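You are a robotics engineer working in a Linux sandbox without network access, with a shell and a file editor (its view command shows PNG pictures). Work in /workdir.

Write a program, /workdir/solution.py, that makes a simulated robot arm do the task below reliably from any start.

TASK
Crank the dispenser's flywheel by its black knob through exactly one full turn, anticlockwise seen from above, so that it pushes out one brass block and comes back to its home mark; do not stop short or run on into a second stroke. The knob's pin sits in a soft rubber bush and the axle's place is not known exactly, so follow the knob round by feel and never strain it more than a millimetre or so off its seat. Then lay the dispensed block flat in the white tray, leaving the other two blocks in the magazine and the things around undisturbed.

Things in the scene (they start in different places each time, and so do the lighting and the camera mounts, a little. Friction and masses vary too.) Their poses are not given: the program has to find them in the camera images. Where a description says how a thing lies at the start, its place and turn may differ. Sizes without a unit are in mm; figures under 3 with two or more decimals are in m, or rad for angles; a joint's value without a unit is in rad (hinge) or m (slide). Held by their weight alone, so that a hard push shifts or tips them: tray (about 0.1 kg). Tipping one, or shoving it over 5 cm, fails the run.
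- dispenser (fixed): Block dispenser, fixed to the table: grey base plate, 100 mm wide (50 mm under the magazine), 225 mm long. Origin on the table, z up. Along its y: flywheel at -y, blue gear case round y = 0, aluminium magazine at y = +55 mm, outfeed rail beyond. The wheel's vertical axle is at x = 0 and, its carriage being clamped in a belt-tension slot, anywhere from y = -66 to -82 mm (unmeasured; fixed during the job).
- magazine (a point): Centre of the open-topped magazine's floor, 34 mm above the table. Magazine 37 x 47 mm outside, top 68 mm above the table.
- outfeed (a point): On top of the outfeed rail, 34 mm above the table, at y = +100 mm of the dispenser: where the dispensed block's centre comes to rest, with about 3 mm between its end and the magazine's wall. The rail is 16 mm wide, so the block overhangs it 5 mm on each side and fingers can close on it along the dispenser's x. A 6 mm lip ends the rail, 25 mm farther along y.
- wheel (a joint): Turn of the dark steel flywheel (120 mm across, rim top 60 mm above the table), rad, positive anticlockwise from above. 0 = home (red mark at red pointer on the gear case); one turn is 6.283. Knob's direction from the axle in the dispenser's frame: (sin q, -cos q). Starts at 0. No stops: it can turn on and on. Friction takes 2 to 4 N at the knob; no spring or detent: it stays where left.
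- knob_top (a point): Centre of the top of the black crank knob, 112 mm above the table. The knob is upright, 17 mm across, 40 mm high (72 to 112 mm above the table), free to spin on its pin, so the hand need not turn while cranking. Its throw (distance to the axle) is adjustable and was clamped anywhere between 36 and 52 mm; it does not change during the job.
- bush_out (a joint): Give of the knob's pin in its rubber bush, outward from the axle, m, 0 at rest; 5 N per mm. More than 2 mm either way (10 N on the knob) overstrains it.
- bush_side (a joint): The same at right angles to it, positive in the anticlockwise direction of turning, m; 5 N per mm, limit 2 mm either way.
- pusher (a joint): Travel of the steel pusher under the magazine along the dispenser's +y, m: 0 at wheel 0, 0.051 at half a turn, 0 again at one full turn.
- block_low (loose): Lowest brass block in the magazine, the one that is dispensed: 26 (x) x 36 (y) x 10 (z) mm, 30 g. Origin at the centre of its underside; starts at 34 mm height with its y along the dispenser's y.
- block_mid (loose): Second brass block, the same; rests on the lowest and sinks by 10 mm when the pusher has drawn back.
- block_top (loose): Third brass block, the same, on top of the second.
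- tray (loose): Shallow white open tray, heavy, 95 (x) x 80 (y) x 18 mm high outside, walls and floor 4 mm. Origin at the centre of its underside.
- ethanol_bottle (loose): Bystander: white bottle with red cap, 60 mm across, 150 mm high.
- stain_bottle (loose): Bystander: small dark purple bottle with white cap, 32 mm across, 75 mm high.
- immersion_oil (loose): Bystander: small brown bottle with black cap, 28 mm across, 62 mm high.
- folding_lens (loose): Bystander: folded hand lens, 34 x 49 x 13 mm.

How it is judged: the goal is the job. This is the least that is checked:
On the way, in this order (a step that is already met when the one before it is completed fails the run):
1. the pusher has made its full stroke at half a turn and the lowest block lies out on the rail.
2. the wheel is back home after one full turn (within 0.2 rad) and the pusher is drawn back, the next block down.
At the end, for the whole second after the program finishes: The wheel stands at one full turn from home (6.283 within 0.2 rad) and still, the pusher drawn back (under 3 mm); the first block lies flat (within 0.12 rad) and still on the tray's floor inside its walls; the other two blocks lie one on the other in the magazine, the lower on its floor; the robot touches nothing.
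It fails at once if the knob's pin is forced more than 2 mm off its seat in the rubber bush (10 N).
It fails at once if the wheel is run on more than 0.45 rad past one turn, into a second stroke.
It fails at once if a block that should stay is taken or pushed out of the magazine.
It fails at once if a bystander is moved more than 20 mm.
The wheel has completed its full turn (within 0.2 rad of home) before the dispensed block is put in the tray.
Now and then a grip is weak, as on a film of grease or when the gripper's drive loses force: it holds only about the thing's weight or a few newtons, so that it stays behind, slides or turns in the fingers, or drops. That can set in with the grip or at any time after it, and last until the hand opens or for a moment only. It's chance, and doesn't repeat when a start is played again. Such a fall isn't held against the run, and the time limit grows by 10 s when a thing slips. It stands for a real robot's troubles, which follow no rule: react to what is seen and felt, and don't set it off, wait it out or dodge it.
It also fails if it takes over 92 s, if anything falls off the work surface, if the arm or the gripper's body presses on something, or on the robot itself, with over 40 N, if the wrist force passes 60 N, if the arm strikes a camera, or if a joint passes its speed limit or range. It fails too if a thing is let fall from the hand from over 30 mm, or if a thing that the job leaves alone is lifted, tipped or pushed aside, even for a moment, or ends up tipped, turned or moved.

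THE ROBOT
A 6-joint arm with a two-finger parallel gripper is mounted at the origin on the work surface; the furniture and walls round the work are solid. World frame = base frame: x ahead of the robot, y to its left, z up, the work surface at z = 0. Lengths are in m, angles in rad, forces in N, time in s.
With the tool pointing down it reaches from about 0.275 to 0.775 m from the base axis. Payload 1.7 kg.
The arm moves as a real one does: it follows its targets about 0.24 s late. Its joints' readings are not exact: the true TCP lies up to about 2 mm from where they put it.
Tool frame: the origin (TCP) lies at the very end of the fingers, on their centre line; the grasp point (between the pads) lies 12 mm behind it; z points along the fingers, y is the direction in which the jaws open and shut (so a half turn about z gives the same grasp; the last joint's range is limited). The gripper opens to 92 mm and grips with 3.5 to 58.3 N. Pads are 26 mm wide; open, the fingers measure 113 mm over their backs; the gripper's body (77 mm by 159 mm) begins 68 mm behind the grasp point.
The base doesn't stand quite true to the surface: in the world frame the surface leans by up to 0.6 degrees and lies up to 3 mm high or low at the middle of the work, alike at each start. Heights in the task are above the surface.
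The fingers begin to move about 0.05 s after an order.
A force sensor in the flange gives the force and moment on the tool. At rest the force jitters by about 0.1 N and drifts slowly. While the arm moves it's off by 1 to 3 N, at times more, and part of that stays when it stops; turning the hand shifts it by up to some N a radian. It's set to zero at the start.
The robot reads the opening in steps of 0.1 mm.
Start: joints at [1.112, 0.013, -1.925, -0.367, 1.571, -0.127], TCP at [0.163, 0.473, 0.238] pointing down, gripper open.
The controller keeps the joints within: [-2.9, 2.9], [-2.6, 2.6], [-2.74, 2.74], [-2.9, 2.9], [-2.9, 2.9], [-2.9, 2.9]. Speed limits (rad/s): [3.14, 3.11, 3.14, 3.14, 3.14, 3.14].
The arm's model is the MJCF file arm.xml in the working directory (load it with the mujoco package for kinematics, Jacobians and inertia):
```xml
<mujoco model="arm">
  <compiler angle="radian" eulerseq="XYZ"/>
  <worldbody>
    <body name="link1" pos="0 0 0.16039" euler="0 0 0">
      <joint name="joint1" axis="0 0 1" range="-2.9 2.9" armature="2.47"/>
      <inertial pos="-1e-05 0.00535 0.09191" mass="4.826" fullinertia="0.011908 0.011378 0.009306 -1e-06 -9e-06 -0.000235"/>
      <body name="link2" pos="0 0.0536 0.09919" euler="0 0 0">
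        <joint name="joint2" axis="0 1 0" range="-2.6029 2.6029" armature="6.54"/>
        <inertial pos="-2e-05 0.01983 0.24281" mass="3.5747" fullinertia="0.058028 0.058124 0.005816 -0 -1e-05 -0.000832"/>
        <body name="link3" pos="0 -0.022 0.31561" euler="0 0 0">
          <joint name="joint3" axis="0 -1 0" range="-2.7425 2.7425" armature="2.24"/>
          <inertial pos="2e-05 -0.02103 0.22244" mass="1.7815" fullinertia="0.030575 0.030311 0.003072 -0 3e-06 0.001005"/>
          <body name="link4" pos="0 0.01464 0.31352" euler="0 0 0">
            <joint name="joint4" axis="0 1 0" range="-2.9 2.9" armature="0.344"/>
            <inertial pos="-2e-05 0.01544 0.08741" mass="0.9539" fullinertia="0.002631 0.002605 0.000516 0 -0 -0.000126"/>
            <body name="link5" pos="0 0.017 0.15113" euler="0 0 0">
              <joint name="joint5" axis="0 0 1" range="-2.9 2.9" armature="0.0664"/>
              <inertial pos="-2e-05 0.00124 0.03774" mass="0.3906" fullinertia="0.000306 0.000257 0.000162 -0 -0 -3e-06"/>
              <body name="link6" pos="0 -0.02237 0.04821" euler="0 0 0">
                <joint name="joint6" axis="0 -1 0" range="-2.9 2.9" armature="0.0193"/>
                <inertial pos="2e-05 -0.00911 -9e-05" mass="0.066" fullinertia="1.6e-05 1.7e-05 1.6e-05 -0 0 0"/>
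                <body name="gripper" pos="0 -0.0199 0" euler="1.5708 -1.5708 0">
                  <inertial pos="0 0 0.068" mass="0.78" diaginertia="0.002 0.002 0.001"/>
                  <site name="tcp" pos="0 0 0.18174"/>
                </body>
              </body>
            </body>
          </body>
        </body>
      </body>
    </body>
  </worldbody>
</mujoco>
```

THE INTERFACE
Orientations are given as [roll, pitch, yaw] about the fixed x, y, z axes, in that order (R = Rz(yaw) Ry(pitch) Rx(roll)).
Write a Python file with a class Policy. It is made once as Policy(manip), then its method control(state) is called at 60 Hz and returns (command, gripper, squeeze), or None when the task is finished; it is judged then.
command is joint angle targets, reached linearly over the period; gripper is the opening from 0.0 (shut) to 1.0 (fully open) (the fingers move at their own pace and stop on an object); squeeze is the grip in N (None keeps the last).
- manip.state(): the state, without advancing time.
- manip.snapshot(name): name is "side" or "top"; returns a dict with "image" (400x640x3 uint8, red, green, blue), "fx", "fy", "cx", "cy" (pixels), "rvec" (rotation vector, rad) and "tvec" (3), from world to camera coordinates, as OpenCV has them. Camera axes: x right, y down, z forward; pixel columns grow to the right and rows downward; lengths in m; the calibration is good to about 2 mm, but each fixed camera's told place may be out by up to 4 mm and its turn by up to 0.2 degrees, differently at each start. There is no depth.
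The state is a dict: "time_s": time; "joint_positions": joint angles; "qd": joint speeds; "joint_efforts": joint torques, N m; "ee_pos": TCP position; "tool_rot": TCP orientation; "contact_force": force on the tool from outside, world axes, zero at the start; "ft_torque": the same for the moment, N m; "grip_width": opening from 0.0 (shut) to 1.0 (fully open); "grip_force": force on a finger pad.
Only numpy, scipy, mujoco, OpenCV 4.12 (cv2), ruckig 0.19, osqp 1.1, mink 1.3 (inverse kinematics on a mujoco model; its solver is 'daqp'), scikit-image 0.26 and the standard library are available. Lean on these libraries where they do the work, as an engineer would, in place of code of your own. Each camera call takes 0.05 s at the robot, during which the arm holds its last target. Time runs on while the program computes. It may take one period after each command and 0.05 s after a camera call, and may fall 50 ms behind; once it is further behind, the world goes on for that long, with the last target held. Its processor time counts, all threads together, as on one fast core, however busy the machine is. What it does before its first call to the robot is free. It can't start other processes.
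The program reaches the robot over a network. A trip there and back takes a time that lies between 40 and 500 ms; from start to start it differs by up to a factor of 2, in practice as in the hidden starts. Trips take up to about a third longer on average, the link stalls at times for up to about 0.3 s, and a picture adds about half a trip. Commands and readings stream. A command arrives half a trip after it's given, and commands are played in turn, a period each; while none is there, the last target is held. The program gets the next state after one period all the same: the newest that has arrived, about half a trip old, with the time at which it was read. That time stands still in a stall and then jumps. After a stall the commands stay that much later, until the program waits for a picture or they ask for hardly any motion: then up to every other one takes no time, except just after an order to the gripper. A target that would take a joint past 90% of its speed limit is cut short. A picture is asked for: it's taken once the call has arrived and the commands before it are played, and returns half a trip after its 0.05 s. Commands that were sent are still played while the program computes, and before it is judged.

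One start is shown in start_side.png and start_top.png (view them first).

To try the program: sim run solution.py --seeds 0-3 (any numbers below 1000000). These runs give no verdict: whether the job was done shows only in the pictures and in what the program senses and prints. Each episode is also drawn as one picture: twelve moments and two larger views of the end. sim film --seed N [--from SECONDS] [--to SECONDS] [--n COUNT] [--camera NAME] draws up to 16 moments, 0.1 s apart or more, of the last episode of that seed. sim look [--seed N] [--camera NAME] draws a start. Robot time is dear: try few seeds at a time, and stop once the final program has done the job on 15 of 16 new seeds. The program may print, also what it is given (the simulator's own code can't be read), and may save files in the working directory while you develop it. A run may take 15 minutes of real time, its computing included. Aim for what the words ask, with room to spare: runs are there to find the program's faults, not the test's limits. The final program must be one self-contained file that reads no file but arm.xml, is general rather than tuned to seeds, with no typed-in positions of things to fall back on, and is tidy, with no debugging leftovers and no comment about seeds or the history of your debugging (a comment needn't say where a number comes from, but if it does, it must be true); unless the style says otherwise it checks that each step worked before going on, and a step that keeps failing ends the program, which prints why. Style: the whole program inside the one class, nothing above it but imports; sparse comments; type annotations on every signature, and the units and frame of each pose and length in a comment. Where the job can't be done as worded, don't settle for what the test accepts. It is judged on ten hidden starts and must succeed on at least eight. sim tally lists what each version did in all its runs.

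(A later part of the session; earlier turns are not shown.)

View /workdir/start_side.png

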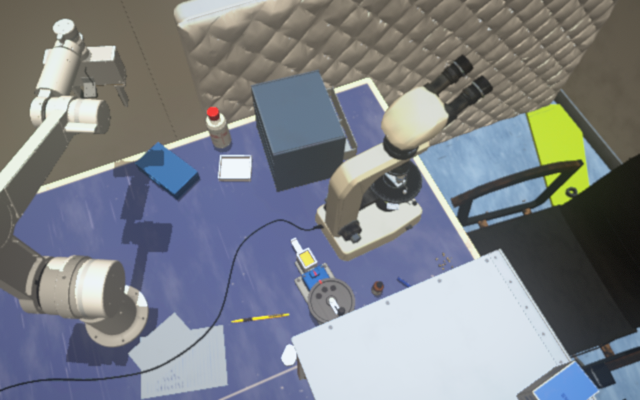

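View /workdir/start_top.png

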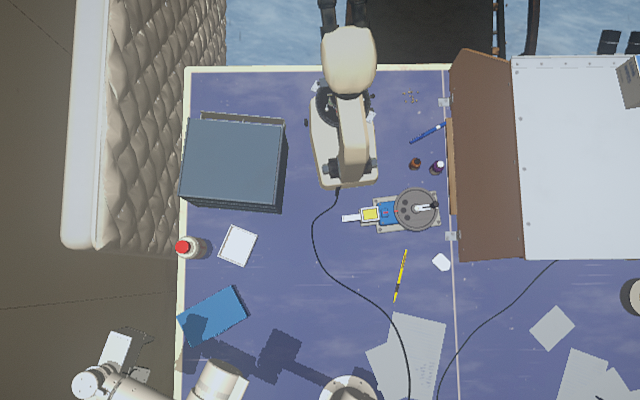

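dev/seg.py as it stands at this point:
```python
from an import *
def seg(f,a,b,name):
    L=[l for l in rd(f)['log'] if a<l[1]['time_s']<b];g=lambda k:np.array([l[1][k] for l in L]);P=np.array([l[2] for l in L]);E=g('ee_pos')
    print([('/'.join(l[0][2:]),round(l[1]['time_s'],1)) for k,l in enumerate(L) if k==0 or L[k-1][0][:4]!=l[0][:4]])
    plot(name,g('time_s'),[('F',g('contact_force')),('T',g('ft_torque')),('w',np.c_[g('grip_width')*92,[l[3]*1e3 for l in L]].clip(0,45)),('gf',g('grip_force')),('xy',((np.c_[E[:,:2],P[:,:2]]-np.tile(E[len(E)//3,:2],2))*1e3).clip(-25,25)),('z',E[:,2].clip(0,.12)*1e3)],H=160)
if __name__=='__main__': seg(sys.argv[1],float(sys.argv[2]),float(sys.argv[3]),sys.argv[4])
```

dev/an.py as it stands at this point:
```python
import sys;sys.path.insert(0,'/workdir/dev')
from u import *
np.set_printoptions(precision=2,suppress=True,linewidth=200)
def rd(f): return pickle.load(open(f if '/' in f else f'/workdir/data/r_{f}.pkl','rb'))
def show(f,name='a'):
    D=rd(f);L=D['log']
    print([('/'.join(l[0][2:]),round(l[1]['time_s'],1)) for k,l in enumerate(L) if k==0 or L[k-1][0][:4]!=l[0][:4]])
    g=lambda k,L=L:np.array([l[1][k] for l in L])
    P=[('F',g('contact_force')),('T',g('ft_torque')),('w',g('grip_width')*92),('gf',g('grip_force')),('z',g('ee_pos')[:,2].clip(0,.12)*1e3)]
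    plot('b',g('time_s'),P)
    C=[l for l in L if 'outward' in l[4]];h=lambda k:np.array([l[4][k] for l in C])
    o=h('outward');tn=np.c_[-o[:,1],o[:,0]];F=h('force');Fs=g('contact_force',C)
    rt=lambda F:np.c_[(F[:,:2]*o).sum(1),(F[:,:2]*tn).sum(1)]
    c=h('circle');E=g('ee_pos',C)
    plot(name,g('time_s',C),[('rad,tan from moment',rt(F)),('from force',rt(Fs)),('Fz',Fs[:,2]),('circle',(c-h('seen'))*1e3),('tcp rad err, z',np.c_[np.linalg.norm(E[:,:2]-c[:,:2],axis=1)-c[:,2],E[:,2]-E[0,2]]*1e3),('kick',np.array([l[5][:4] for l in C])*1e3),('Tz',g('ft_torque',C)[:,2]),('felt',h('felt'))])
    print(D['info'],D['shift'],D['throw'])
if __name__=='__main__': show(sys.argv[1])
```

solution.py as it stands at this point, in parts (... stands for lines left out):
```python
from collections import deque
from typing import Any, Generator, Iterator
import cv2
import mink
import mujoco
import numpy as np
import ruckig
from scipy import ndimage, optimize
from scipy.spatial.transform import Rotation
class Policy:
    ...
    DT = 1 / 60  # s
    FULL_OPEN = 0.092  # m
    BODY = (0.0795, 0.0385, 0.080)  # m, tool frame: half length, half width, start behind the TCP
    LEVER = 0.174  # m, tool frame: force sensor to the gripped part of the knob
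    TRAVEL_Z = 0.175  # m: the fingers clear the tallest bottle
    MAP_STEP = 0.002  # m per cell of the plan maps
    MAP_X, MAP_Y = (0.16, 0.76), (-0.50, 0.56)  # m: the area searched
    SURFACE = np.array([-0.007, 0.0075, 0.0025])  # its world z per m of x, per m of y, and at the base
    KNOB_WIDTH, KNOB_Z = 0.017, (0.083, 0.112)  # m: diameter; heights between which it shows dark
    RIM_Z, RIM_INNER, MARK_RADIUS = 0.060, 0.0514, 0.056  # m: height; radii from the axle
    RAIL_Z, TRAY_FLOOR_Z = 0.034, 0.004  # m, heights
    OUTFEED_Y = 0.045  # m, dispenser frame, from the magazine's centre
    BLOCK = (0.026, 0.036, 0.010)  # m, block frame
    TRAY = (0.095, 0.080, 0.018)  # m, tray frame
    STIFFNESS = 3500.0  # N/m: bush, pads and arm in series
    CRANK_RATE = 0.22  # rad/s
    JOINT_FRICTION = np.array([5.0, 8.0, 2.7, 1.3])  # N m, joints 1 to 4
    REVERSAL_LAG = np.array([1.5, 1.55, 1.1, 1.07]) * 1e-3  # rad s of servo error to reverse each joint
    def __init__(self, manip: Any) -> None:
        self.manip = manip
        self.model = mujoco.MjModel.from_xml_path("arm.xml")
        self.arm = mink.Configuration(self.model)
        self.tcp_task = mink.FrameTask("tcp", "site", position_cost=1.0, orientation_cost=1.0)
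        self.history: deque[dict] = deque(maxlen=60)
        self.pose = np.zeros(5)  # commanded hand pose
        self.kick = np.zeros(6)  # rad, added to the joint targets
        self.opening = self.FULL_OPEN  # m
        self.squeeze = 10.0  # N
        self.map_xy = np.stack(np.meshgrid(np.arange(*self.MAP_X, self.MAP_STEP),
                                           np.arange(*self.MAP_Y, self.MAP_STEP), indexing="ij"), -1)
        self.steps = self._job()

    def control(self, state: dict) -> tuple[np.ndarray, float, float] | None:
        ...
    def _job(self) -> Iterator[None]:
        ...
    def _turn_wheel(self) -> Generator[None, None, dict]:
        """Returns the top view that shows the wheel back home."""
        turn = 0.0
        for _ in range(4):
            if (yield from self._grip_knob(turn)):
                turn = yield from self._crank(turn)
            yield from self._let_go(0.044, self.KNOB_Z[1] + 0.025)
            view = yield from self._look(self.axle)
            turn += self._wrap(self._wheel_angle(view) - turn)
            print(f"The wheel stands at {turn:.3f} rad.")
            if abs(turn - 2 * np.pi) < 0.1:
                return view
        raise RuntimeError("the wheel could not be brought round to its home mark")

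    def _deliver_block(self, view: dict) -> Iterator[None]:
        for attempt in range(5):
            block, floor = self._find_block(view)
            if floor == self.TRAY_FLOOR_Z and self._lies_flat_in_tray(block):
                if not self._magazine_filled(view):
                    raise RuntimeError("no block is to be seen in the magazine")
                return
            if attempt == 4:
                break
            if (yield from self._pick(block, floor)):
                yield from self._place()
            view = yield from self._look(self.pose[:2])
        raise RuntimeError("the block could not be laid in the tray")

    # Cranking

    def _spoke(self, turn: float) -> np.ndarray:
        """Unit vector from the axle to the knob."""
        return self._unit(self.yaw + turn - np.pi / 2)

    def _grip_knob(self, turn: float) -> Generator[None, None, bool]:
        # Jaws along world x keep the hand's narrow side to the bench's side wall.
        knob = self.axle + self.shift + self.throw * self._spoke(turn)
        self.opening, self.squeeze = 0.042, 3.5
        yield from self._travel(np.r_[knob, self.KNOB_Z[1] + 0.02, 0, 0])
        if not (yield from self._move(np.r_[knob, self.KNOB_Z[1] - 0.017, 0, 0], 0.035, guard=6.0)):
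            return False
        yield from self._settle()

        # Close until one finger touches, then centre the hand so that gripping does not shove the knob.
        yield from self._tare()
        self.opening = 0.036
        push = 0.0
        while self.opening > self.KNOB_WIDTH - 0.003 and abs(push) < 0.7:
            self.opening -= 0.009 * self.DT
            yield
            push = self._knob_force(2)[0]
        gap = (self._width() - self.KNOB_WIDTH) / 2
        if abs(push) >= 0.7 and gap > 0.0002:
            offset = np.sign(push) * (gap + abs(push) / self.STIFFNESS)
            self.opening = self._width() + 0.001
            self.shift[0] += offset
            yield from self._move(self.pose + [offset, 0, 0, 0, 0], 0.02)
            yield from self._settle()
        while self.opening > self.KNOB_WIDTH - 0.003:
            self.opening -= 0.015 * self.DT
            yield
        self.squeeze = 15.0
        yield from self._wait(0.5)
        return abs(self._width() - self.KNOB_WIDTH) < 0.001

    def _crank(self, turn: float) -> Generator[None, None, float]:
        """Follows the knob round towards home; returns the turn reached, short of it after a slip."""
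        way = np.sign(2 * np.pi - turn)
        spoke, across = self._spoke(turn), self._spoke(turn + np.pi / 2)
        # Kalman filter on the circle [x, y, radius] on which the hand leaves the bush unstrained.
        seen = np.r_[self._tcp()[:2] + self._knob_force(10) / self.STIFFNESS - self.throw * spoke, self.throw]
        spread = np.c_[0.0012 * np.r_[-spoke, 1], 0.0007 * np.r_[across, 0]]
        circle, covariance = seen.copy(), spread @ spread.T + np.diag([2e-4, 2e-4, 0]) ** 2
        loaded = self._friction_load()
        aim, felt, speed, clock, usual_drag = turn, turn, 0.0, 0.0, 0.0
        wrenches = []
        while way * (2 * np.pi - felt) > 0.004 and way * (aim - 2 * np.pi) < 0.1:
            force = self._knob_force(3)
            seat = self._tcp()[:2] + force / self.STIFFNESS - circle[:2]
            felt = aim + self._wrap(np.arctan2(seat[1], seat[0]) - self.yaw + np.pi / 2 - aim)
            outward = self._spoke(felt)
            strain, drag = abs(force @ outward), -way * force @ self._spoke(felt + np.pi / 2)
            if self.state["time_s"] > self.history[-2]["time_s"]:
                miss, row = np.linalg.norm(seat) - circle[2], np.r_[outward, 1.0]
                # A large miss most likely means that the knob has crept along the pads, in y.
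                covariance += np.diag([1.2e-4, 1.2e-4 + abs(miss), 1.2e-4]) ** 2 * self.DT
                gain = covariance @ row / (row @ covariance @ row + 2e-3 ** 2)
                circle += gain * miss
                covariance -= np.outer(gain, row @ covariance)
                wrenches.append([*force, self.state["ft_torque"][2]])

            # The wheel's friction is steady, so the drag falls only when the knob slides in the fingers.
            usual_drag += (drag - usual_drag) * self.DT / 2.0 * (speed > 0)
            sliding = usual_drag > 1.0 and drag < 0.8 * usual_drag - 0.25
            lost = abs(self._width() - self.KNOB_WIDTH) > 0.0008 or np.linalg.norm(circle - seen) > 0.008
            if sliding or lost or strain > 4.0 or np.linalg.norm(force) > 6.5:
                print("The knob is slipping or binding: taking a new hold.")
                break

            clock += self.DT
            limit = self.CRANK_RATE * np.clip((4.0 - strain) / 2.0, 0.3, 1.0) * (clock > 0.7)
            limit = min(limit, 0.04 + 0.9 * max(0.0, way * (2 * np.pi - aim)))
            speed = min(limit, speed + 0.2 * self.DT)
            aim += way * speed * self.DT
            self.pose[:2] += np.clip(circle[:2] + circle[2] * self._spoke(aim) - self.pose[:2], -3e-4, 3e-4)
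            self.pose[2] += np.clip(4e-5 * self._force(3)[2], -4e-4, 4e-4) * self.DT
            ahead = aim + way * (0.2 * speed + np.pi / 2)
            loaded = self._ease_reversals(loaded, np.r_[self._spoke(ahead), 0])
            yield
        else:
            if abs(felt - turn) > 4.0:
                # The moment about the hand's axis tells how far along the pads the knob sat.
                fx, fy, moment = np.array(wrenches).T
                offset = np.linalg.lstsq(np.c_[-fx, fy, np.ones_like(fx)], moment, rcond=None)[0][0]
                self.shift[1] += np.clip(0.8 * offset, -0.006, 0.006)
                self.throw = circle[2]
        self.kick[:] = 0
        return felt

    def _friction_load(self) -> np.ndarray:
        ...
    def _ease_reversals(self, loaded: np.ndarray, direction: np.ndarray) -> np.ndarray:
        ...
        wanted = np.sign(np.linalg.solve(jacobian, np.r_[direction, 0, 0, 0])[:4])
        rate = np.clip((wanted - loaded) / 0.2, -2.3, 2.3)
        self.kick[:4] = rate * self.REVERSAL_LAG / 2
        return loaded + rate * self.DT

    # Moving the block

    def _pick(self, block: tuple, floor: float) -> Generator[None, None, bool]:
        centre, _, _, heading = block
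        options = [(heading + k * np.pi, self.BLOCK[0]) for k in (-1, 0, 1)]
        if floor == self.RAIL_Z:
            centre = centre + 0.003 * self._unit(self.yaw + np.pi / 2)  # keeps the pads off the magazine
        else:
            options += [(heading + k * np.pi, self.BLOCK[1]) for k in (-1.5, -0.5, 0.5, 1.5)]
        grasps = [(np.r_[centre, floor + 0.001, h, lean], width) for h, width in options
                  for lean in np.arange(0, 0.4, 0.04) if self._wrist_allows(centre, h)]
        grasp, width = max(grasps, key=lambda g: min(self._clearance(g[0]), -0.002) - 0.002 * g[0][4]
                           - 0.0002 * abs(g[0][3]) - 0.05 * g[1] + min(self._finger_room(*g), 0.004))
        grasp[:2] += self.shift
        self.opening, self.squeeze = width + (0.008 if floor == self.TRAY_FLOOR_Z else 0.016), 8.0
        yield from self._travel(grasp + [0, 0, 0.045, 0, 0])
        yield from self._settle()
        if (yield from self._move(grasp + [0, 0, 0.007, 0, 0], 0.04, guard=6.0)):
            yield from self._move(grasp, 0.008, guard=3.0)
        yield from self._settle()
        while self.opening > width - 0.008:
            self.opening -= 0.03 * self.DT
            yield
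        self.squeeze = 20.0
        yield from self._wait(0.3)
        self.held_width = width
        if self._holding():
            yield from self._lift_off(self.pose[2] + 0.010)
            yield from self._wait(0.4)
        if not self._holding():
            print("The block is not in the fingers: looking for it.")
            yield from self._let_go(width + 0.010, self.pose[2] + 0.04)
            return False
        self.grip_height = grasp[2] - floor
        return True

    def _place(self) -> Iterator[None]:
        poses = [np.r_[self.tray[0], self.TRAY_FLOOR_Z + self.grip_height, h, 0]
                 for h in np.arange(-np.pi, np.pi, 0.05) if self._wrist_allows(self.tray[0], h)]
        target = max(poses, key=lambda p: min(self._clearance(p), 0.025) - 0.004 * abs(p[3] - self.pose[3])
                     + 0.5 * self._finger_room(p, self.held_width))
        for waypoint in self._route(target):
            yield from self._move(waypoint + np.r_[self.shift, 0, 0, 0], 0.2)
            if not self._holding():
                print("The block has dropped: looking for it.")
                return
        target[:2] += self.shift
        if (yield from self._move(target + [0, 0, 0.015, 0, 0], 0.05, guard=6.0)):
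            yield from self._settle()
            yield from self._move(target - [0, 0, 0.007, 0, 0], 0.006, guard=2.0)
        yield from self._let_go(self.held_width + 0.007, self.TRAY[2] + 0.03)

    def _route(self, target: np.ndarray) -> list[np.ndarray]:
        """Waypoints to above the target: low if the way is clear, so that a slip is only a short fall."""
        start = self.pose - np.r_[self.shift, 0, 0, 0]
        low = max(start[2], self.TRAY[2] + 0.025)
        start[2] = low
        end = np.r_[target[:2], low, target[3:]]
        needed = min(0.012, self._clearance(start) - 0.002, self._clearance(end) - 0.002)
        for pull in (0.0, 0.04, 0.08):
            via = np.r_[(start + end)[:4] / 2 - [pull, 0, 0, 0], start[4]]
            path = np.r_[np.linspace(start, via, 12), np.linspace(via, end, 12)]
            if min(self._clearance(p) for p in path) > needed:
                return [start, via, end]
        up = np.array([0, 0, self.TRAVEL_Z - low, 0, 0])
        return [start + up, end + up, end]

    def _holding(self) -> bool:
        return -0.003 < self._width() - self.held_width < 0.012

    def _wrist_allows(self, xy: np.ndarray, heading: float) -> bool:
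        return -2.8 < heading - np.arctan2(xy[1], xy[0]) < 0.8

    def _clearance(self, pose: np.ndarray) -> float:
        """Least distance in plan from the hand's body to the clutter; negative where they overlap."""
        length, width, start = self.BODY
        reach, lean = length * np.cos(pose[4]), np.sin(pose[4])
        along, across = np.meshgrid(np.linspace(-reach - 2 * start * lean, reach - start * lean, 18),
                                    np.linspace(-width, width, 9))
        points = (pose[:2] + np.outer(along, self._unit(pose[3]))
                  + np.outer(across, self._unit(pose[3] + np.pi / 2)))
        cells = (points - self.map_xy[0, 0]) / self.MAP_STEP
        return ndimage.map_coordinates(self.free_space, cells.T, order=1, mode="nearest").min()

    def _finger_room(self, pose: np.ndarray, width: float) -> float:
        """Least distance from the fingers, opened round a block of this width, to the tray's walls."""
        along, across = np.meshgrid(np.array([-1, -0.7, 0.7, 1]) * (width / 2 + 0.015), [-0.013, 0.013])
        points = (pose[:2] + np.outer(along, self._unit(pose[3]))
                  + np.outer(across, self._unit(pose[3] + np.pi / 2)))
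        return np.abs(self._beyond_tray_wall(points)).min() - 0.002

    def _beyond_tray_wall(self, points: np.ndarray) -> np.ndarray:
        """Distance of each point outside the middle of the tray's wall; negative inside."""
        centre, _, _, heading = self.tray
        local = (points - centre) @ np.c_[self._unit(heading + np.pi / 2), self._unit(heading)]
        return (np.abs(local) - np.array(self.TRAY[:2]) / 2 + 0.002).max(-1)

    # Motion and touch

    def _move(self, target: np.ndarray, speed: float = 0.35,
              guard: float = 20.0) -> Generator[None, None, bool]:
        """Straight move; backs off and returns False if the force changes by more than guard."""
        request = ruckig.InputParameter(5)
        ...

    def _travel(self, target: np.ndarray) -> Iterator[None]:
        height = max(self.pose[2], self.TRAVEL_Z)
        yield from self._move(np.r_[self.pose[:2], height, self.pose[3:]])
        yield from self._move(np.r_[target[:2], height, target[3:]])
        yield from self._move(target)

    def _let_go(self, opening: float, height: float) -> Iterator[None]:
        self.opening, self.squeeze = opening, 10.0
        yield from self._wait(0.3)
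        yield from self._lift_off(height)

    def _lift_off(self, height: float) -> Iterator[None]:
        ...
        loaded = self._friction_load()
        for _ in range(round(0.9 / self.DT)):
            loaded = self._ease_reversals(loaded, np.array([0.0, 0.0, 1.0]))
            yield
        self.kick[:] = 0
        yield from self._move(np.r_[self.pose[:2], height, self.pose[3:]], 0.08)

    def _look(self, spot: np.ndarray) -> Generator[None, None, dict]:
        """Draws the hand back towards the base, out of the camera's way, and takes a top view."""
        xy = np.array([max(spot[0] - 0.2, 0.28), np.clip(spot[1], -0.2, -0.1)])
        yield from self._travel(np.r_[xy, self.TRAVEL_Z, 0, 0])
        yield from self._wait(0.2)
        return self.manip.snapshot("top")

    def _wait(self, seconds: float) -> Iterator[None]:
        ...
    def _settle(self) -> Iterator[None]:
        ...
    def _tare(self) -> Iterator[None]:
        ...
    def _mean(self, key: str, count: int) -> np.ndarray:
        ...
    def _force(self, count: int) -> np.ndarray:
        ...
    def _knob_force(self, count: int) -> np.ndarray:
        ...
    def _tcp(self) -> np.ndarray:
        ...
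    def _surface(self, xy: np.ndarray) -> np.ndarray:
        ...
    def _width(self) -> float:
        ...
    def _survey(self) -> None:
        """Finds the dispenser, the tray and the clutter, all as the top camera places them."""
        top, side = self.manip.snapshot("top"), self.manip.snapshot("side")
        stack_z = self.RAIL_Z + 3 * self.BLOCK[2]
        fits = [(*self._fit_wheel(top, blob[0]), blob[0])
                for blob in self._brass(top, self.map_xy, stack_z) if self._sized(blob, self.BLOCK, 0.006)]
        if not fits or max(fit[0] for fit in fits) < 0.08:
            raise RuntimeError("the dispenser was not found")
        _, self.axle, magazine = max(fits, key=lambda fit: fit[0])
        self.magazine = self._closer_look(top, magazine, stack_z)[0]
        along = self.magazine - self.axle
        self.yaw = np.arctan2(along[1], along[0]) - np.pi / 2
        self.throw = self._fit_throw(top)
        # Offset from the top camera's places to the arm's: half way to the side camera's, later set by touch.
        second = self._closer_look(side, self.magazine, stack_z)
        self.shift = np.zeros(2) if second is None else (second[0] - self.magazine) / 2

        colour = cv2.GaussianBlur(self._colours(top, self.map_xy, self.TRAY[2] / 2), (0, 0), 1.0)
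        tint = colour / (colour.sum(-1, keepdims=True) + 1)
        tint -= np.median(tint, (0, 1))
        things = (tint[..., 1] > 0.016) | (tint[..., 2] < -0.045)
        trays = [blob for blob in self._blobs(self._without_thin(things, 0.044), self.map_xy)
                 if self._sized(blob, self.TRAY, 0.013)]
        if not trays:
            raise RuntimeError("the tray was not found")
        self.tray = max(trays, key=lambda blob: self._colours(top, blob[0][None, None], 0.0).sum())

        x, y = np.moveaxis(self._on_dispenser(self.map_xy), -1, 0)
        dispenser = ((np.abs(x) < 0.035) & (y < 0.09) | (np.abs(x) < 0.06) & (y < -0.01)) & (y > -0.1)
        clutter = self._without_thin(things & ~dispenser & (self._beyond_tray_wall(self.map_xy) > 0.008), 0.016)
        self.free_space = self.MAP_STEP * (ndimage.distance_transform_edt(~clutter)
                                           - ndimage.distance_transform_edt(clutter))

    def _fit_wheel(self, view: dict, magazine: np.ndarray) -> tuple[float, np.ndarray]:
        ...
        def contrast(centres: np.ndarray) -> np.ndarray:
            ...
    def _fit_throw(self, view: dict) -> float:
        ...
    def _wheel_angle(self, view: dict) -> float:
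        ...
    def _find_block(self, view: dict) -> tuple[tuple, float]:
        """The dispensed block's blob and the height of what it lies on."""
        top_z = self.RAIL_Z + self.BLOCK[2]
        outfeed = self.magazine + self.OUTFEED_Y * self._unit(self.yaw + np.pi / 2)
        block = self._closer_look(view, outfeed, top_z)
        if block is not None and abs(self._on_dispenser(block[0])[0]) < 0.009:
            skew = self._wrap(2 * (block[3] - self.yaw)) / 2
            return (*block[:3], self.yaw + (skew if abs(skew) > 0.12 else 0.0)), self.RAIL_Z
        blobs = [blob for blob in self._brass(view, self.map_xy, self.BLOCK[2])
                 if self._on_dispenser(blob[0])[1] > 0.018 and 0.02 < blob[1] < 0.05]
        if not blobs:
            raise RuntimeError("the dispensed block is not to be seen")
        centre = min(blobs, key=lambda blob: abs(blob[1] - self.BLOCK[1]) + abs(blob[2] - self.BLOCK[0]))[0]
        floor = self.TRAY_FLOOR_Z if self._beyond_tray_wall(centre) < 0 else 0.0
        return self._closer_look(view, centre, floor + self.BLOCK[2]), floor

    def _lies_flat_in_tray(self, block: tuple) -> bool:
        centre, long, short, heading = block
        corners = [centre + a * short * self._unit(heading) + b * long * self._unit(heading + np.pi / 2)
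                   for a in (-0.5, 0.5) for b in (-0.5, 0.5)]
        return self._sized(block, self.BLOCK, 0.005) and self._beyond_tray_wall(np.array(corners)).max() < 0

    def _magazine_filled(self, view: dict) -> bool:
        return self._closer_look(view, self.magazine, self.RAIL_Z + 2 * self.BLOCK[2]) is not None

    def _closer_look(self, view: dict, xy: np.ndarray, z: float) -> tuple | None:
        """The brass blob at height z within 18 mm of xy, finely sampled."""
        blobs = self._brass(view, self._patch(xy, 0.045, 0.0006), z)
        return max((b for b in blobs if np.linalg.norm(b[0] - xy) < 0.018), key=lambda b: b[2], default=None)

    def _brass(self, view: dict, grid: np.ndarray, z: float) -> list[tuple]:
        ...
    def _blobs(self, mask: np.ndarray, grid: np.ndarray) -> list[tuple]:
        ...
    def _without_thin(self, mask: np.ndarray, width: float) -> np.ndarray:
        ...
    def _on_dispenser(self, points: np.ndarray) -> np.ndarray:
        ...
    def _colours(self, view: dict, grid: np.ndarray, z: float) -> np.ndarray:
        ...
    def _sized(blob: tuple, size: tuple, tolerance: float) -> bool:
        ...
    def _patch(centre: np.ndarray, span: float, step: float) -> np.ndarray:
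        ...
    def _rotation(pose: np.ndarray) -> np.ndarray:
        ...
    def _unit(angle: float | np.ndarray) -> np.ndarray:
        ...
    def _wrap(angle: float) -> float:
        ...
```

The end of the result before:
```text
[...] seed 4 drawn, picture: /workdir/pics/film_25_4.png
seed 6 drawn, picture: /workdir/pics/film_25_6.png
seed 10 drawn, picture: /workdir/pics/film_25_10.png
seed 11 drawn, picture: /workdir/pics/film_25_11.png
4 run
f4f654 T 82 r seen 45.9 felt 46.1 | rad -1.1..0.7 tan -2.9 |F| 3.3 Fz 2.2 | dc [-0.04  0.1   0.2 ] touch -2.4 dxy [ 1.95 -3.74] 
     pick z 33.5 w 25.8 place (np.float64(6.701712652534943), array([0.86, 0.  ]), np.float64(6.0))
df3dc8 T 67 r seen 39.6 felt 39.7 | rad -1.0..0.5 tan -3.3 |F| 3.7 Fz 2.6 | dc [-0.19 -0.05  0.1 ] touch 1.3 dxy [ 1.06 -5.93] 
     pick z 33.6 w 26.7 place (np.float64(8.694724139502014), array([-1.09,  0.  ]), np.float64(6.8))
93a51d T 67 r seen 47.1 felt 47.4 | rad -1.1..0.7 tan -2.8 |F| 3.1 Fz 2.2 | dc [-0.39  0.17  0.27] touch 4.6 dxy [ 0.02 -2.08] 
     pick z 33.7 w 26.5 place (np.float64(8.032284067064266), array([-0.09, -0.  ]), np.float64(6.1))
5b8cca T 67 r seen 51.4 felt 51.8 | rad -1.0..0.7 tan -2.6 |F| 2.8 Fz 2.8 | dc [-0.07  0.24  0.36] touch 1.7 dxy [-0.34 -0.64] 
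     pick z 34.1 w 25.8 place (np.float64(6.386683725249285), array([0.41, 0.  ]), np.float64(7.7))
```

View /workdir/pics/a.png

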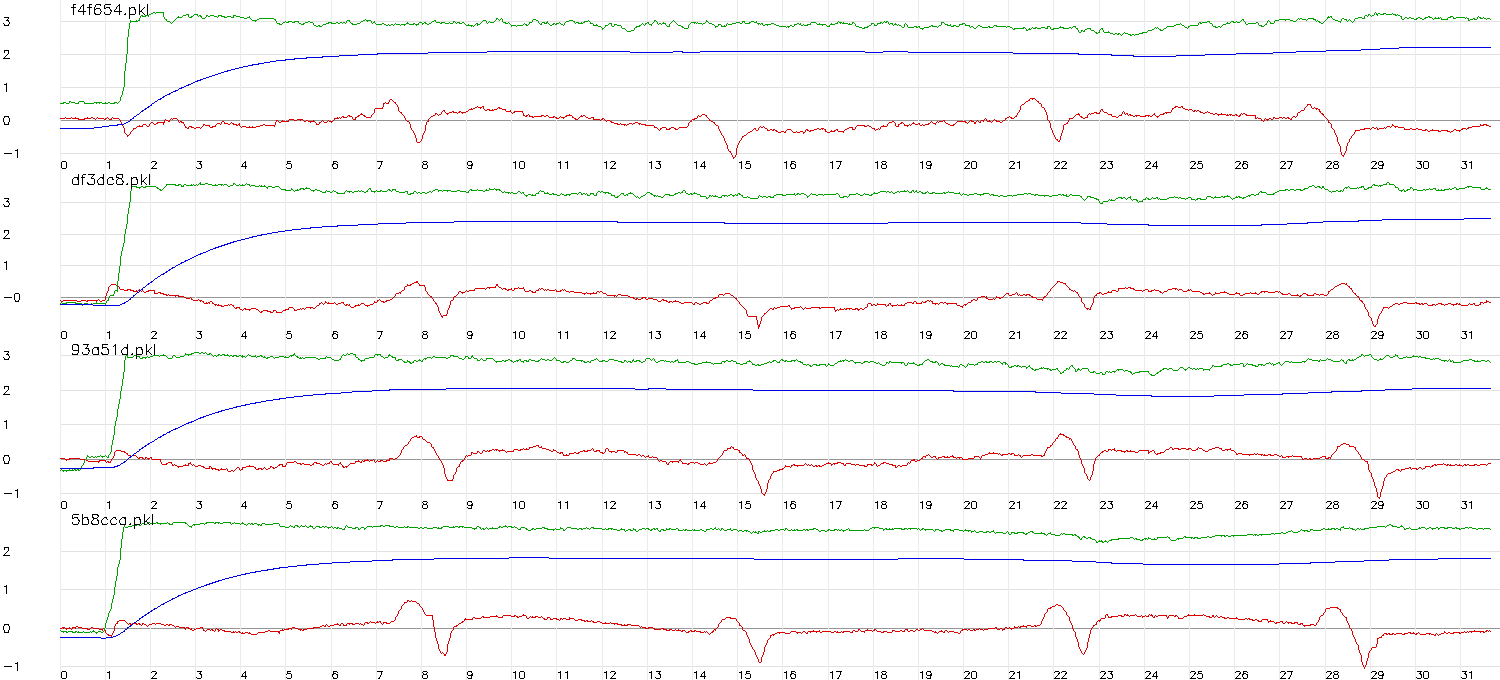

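```bash
cd /workdir/dev; python seg.py f4f654 46 82 a; python seg.py df3dc8 46 68 d; cd ..; sim film --seed 10 --from 51 --to 66 --n 9; sim tally | tail -5
```

View /workdir/pics/a.png

View /workdir/pics/d.png

```text
[('_pick/_travel/_move', 46.1), ('_pick/_settle', 48.2), ('_pick/_move', 49.2), ('_pick/_settle', 51.9), ('_pick', 52.0), ('_pick/_wait', 52.8), ('_pick/_lift_off', 53.0), ('_pick/_wait', 54.4), ('_pick/_let_go/_wait', 54.8), ('_look/_travel/_move', 56.8), ('_look/_wait', 58.9), ('_pick/_travel/_move', 59.1), ('_pick/_settle', 61.6), ('_pick/_move', 62.6), ('_pick/_settle', 65.3), ('_pick', 66.6), ('_pick/_wait', 67.4), ('_pick/_lift_off', 67.7), ('_pick/_wait', 69.0), ('_place/_move', 69.4), ('_place/_settle', 73.1), ('_place/_move', 73.5), ('_place/_let_go/_wait', 76.8), ('_look/_travel/_move', 78.8), ('_look/_wait', 81.7), ('', 81.9)]
[('_look/_travel/_move', 46.0), ('_look/_wait', 46.6), ('_pick/_travel/_move', 46.9), ('_pick/_settle', 49.2), ('_pick/_move', 50.1), ('_pick/_settle', 52.8), ('_pick', 52.9), ('_pick/_wait', 53.7), ('_pick/_lift_off', 54.0), ('_pick/_wait', 55.3), ('_place/_move', 55.7), ('_place/_settle', 58.8), ('_place/_move', 59.2), ('_place/_let_go/_wait', 62.1), ('_look/_travel/_move', 64.1), ('_look/_wait', 66.6), ('', 66.8)]
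picture: /workdir/pics/part_0_10.png
version 4, dev/logged.py: 1 runs, on seeds 3; peak wrist force 8 N, highest fall 1 mm, largest shift of a thing to be left alone 0 mm
version 5, dev/logged.py: 4 runs, on seeds 4,6,10-11; peak wrist force 34 N, highest fall 6 mm, largest shift of a thing to be left alone 0 mm
version 6, dev/pr.py: 3 runs, on seeds 0,6,10; peak wrist force 60 N, highest fall 0 mm, largest shift of a thing to be left alone 1 mm
version 7, dev/logged.py: 4 runs, on seeds 4,6,10-11; peak wrist force 6 N, highest fall 1 mm, largest shift of a thing to be left alone 0 mm
The program as it stands hasn't run.
```

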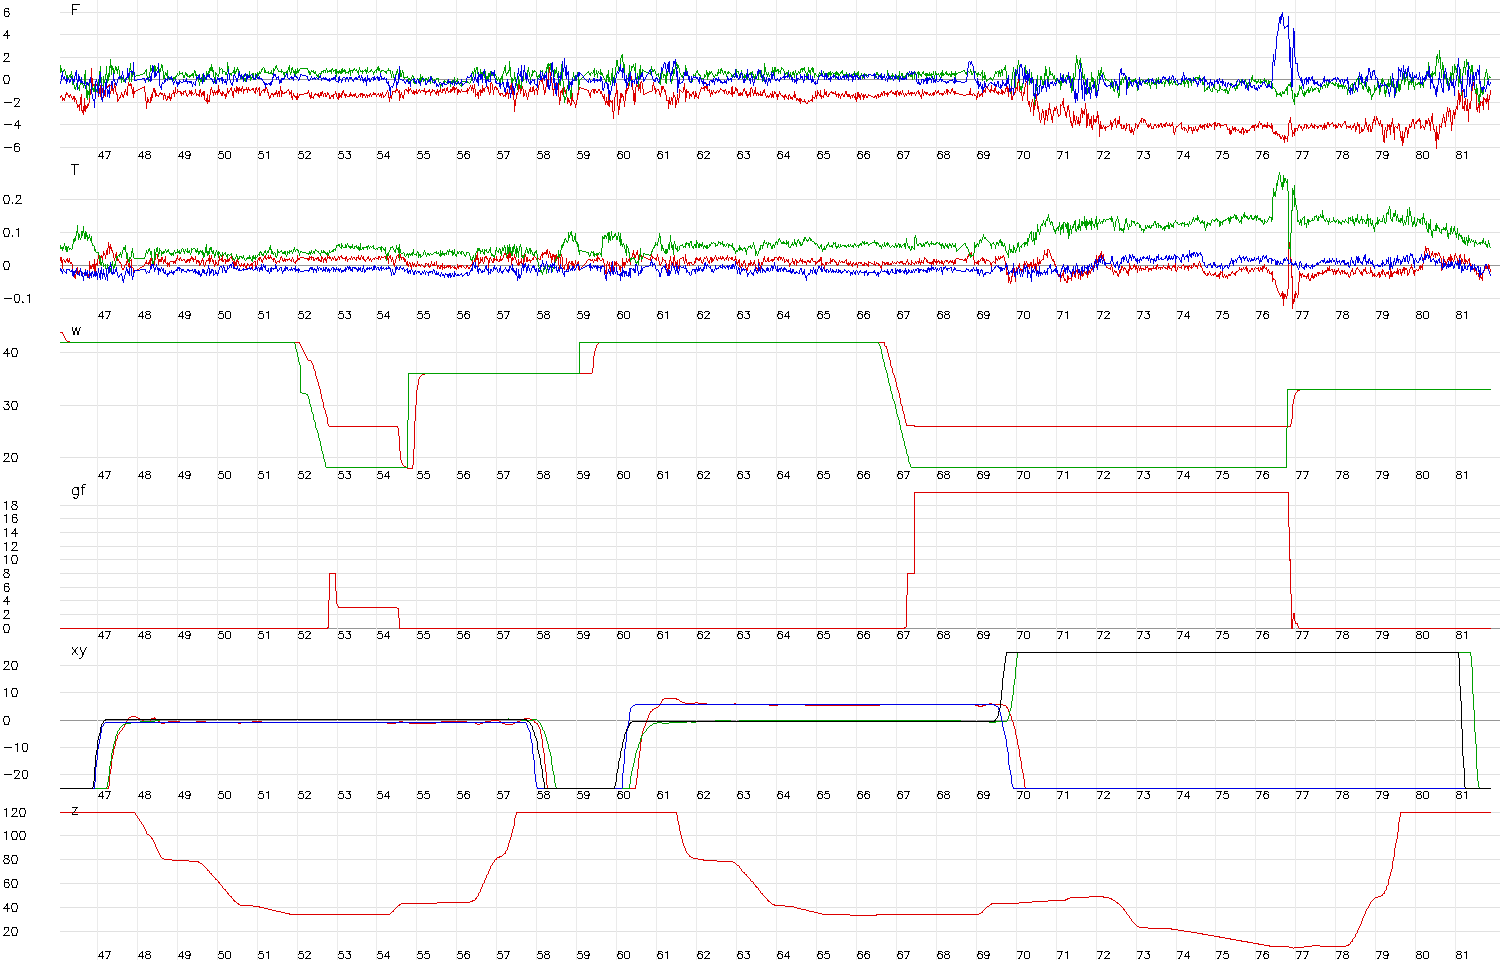

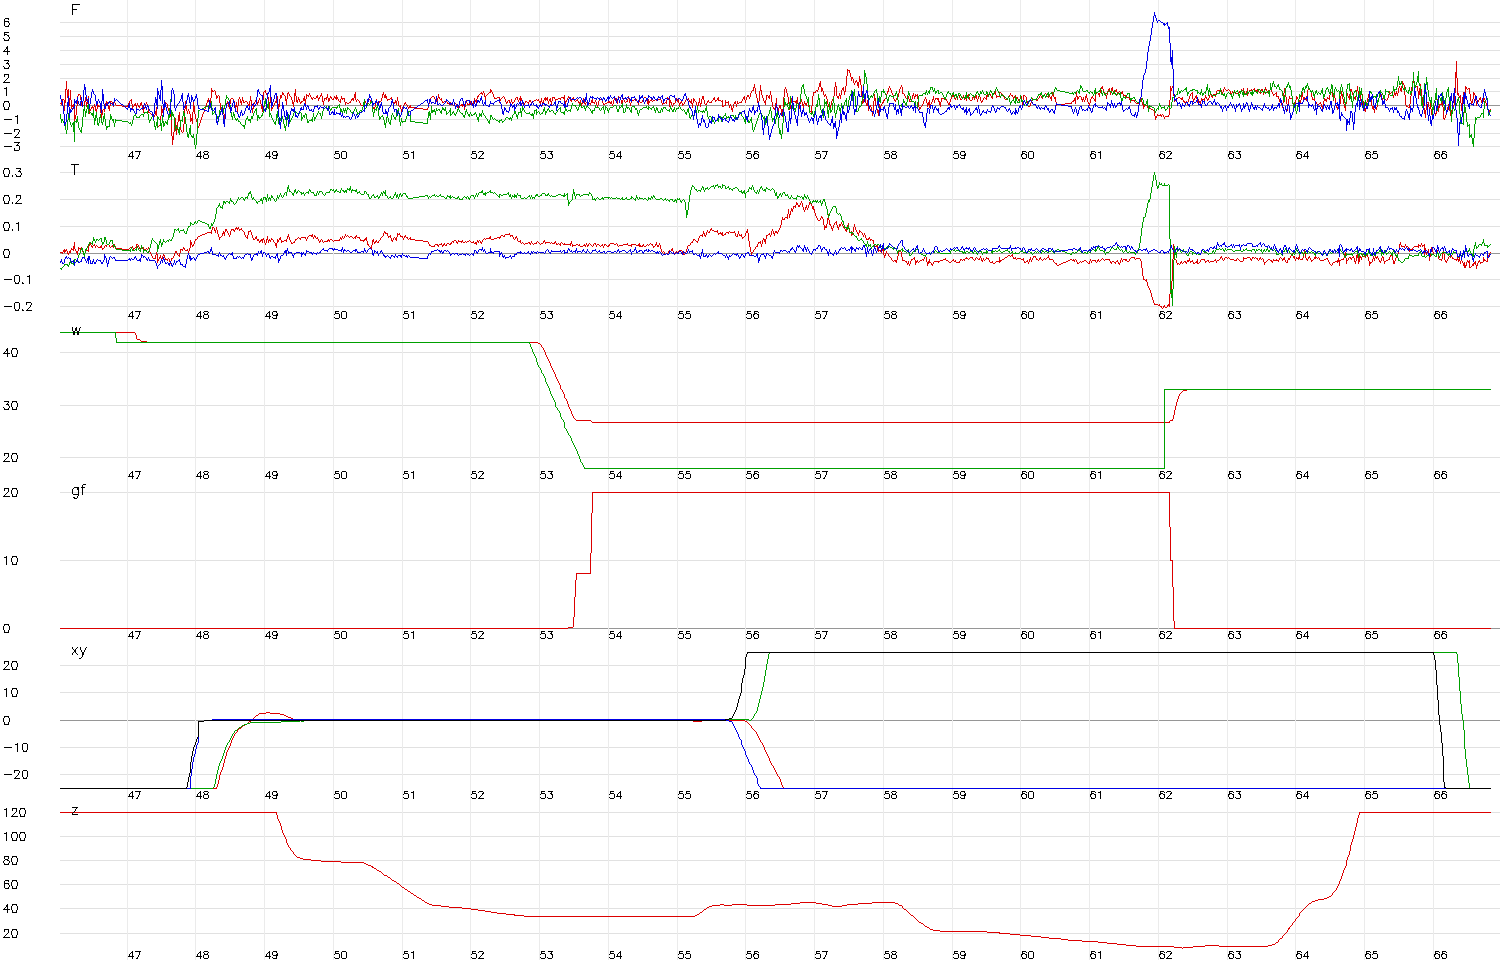

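```bash
cd /workdir; python - <<'E'
s=open('solution.py').read()
def rep(a,b):
    global s
    assert s.count(a)==1,(a,s.count(a)); s=s.replace(a,b)
def span(a,b,new):
    global s
    i=s.index(a);j=s.index(b,i);s=s[:i]+new+s[j:]
rep('''        self.steps = self._job()
''','''        self.state: dict = {}
        self.force_zero, self.moment_zero = np.zeros(3), np.zeros(3)  # N, N m; world axes
        self.held_width, self.grip_height = 0.0, 0.0  # m: across the jaws; of the TCP over the block's underside

        # Found by _survey.
        self.axle, self.magazine = np.zeros(2), np.zeros(2)  # m, world xy as the top camera places them
        self.shift = np.zeros(2)  # m, world xy: from the top camera's places to the arm's
        self.yaw, self.throw = 0.0, 0.0  # rad, of the dispenser's x from world x; m
        self.tray: tuple = ()  # blob
        self.free_space = np.zeros(self.map_xy.shape[:2])  # m from each map cell to the clutter
        self.steps = self._job()
''')
rep("view = yield from self._look(self.axle)","view = yield from self._look()")
span("    def _deliver_block","    # Cranking",'''    def _deliver_block(self, view: dict) -> Iterator[None]:
        block, floor = self._find_block(view)
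        for _ in range(3):
            if (yield from self._pick(block, floor)):
                yield from self._place()
            view = yield from self._look()
            block, floor = self._find_block(view)
            if self._lies_flat_in_tray(block):
                if self._closer_look(view, self.magazine, self.RAIL_Z + 2 * self.BLOCK[2]) is None:
                    raise RuntimeError("no block is to be seen in the magazine")
                return
        raise RuntimeError("the block could not be laid in the tray")

''')
span('''    def _magazine_filled''','''    def _closer_look''','')
span('''        while self.opening > self.KNOB_WIDTH - 0.003:
''','''    def _crank(''','''        return (yield from self._close_on(self.KNOB_WIDTH, 15.0, 0.015))

''')
rep("lost = abs(self._width() - self.KNOB_WIDTH) > 0.0008 or","lost = not self._firm() or abs(self._width() - self.KNOB_WIDTH) > 0.0008\n            astray = strain > 4.0 or np.linalg.norm(force) > 6.5 or")
rep("if sliding or lost or strain > 4.0 or np.linalg.norm(force) > 6.5:","if sliding or lost or astray:")
span("    def _pick(","    def _route(",'''    def _pick(self, block: tuple, floor: float) -> Generator[None, None, bool]:
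        grasp, width = self._choose_grasp(block, floor)
        grasp[:2] += self.shift
        self.opening, self.squeeze = width + (0.016 if floor == self.RAIL_Z else 0.010), 8.0
        yield from self._travel(grasp + [0, 0, 0.040, 0, 0])
        yield from self._settle()
        if (yield from self._move(grasp + [0, 0, 0.012, 0, 0], 0.03, guard=5.0)):
            yield from self._move(grasp, 0.010, guard=3.0)
        self.grip_height = self.pose[2] - floor
        if (yield from self._close_on(width, 20.0, 0.03)):
            yield from self._lift_off(self.pose[2] + 0.016)
            yield from self._wait(0.4)
            if self._holding():
                return True
        print("The block is not in the fingers: looking for it.")
        yield from self._let_go(width + 0.010, self.pose[2] + 0.03)
        return False

    def _choose_grasp(self, block: tuple, floor: float) -> tuple[np.ndarray, float]:
        """A hand pose, leaning no more than the clutter demands, and the block's width across the jaws."""
        centre, _, _, heading = block
        on_rail = floor == self.RAIL_Z
        if on_rail:
            centre = centre + 0.003 * self._unit(self.yaw + np.pi / 2)  # keeps the pads off the magazine
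        grasps = []
        for quarter in range(-4, 4, 2 if on_rail else 1):
            jaws, width = heading + quarter * np.pi / 2, self.BLOCK[quarter % 2]
            if not self._wrist_allows(centre, jaws):
                continue
            for aside in (0.0,) if on_rail else (0.0, -0.005, 0.005):
                for lean in np.arange(0, 0.4, 0.04):
                    pose = np.r_[centre + aside * self._unit(jaws + np.pi / 2), floor + 0.001, jaws, lean]
                    room = min(self._clearance(pose), -0.002) + min(self._finger_room(pose, width), 0.004)
                    grasps.append((room - 0.002 * lean - 0.0002 * abs(jaws) - 0.05 * (width + abs(aside)), pose, width))
        return max(grasps, key=lambda grasp: grasp[0])[1:]

    def _place(self) -> Iterator[None]:
        poses = [np.r_[self.tray[0], self.TRAY_FLOOR_Z, heading, 0]
                 for heading in np.arange(-np.pi, np.pi, 0.05) if self._wrist_allows(self.tray[0], heading)]
        target = max(poses, key=lambda p: min(self._clearance(p), 0.025) - 0.004 * abs(p[3] - self.pose[3])
                     + 0.5 * self._finger_room(p, self.held_width))
        for waypoint in self._route(target):
            yield from self._move(waypoint + np.r_[self.shift, 0, 0, 0], 0.2)
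            if not self._holding():
                print("The block has dropped: looking for it.")
                return
        target[:2] += self.shift
        if (yield from self._move(target + [0, 0, self.grip_height + 0.015, 0, 0], 0.05, guard=6.0)):
            yield from self._settle()
            yield from self._move(target - [0, 0, 0.005, 0, 0], 0.006, guard=2.0)
        yield from self._let_go(self.held_width + 0.007, self.TRAY[2] + 0.03)

''')
span("    def _holding(","    def _wrist_allows","")
span("    def _finger_room(","    def _beyond_tray_wall",'''    def _finger_room(self, pose: np.ndarray, width: float) -> float:
        """Least distance from the fingers, opened round this width, to the tray's walls and the dispenser."""
        finger = width / 2 + np.linspace(0, 0.016, 5)
        points = self._footprint(pose, np.r_[-finger, finger], np.linspace(-0.013, 0.013, 7))
        x, y = self._on_dispenser(points).T
        rail, magazine = np.maximum(abs(x) - 0.008, y - 0.074), np.maximum(abs(x) - 0.019, y - 0.024)
        return min(np.abs(self._beyond_tray_wall(points)).min() - 0.002, rail.min(), magazine.min())

    def _footprint(self, pose: np.ndarray, along: np.ndarray, across: np.ndarray) -> np.ndarray:
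        """World xy of a grid laid out from the TCP along and across the jaw axis."""
        grid = np.stack(np.meshgrid(along, across), -1).reshape(-1, 2)
        return pose[:2] + grid @ self._unit(pose[3] + np.array([0, np.pi / 2]))

''')
span("        along, across = np.meshgrid(np.linspace(-reach","        cells =",'''        points = self._footprint(pose, np.linspace(-reach - 2 * start * lean, reach - start * lean, 18),
                                 np.linspace(-width, width, 9))
''')
rep('''    def _let_go(''','''    def _close_on(self, width: float, squeeze: float, speed: float) -> Generator[None, None, bool]:
        """Grips a thing of this width, and takes a new hold if the pads feel weak."""
        self.held_width = width
        for _ in range(3):
            while self.opening > width - 0.003:  # no further, lest the fingers flick a thing that slips
                self.opening -= speed * self.DT
                yield
            self.squeeze = squeeze
            yield from self._wait(0.6)
            if self._firm() or not self._holding():
                break
            print("The grip is weak: taking a new hold.")
            self.opening, self.squeeze = width + 0.010, 3.5
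            yield from self._wait(0.6)
        return self._firm() and self._holding()

    def _firm(self) -> bool:
        return self._mean("grip_force", 3) > 0.5 * self.squeeze

    def _holding(self) -> bool:
        return -0.0015 < self._width() - self.held_width < 0.003

    def _let_go(''')
span("    def _look(","        yield from self._wait(0.2)",'''    def _look(self) -> Generator[None, None, dict]:
        """Draws the hand back from the wheel, out of the camera's way, and takes a top view."""
        yield from self._travel(np.r_[self.axle - [0.19, 0.03], self.TRAVEL_Z, 0, 0])
''')
rep("return self._sized(block, self.BLOCK, 0.005) and self._beyond_tray_wall(np.array(corners)).max() < 0","return self._sized(block, self.BLOCK, 0.005) and self._beyond_tray_wall(np.array(corners)).max() < -0.002")
rep("        # Offset from the top camera's places to the arm's: half way to the side camera's, later set by touch.\n","        # The two cameras' errors are averaged at first; touching the knob corrects the rest.\n")
rep('''if self._on_dispenser(blob[0])[1] > 0.018 and 0.02 < blob[1] < 0.05]''','''if self._on_dispenser(blob[0])[1] > 0.015 and 0.02 < blob[1] < 0.05]''')
open('solution.py','w').write(s)
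E
cat > dev/blk.py <<'E'
import sys,os,glob;sys.path[:0]=['/workdir','/workdir/dev'];os.chdir('/workdir')
from an import *
from solution import Policy
class M:
    def __init__(s,d):s.d=d
    def snapshot(s,n):return s.d[n]
ims=[]
for f in sys.argv[1:]:
    V=rd(f)['views'];p=Policy(M(dict(V[:2])));p._survey()
    print(f[-10:],np.array(p.tray[1:3])*1e3,[ (np.array(b[1:3])*1e3) for b in p._brass(V[0][1],p.map_xy,.01) if b[1]<.06])
    for n,v in V[2:]:
        try: b,fl=p._find_block(v)
        except RuntimeError as e: print(e);continue
        print('  ',p._on_dispenser(b[0])*1e3,(b[0]-p.tray[0])*1e3,np.array(b[1:3])*1e3,round(b[3]-p.yaw,2),fl,p._lies_flat_in_tray(b),p._choose_grasp(b,fl))
        ims.append(np.clip(p._colours(v,p._patch(b[0],.07,.0005),fl+.01),0,255).astype(np.uint8)[::-1,::-1])
while len(ims)%6: ims.append(ims[0]*0)
save('a',grid(ims,6))
E
python dev/blk.py $(ls -t data/r_*|head -4) 85ef05
```

View /workdir/pics/a.png

```text
f4f654.pkl [97.4  82.32] [array([36., 28.])]
   [-1.01 45.45] [  93.74 -354.85] [37.31 26.87] 0.0 0.034 False (array([ 0.5 , -0.04,  0.04, -0.05,  0.  ]), 0.026)
   [ 5.46 45.17] [ 100.19 -355.47] [36.  26.4] 0.0 0.034 False (array([ 0.51, -0.04,  0.04, -0.05,  0.04]), 0.026)
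   [-111.61  392.62] [ 1.06 -2.48] [34.49 25.71] 0.91 0.004 True (array([0.41, 0.31, 0.01, 0.86, 0.  ]), 0.026)
df3dc8.pkl [96. 82.] [array([38.1 , 27.91]), array([25.06, 21.83])]
   [-0.99 45.09] [  95.24 -236.13] [37.62 28.81] 0.0 0.034 False (array([ 0.53, -0.03,  0.04, -0.15,  0.32]), 0.026)
   [-130.56  263.21] [-1.2  -1.48] [36.05 25.81] -0.93 0.004 True (array([0.43, 0.2 , 0.01, 0.49, 0.  ]), 0.036)
93a51d.pkl [94. 80.] [array([38.05, 28.24]), array([29.7 , 22.63])]
   [-1.19 45.19] [  77.63 -293.43] [36.16 27.63] 0.0 0.034 False (array([ 0.51, -0.02,  0.04, -0.18,  0.2 ]), 0.026)
   [-127.17  315.9 ] [ 1.53 -4.71] [35.98 24.91] 0.09 0.004 True (array([ 0.43,  0.27,  0.01, -0.08,  0.  ]), 0.026)
5b8cca.pkl [98.78 84.64] [array([38.14, 27.62]), array([34.88, 24.15])]
   [-1.26 44.94] [  60.05 -302.18] [37.41 26.74] 0.0 0.034 False (array([ 0.45, -0.03,  0.04, -0.19,  0.  ]), 0.026)
   [-115.85  326.85] [ 1.43 -3.56] [36.49 26.49] 0.6 0.004 True (array([0.4 , 0.27, 0.01, 0.41, 0.  ]), 0.026)
85ef05 [96. 82.] [array([38.1 , 27.91]), array([25.06, 21.83])]
   [-0.98 45.07] [  95.25 -236.16] [37.69 28.61] 0.0 0.034 False (array([ 0.53, -0.03,  0.04, -0.15,  0.32]), 0.026)
   [ 1.31 45.13] [  97.52 -236.43] [37.37 28.65] 0.0 0.034 False (array([ 0.53, -0.03,  0.04, -0.15,  0.36]), 0.026)
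   [ 3.36 44.49] [  99.45 -237.37] [37.29 28.01] 0.0 0.034 False (array([ 0.53, -0.03,  0.04, -0.15,  0.36]), 0.026)
   [ 6.47 44.  ] [ 102.46 -238.3 ] [37.25 27.58] 0.0 0.034 False (array([ 0.54, -0.03,  0.04, -0.15,  0.36]), 0.026)
   [47.78 44.83] [ 143.45 -243.49] [37.24 28.36] 0.3 0.0 False (array([ 0.57, -0.04,  0.  , -1.42,  0.  ]), 0.036)
```

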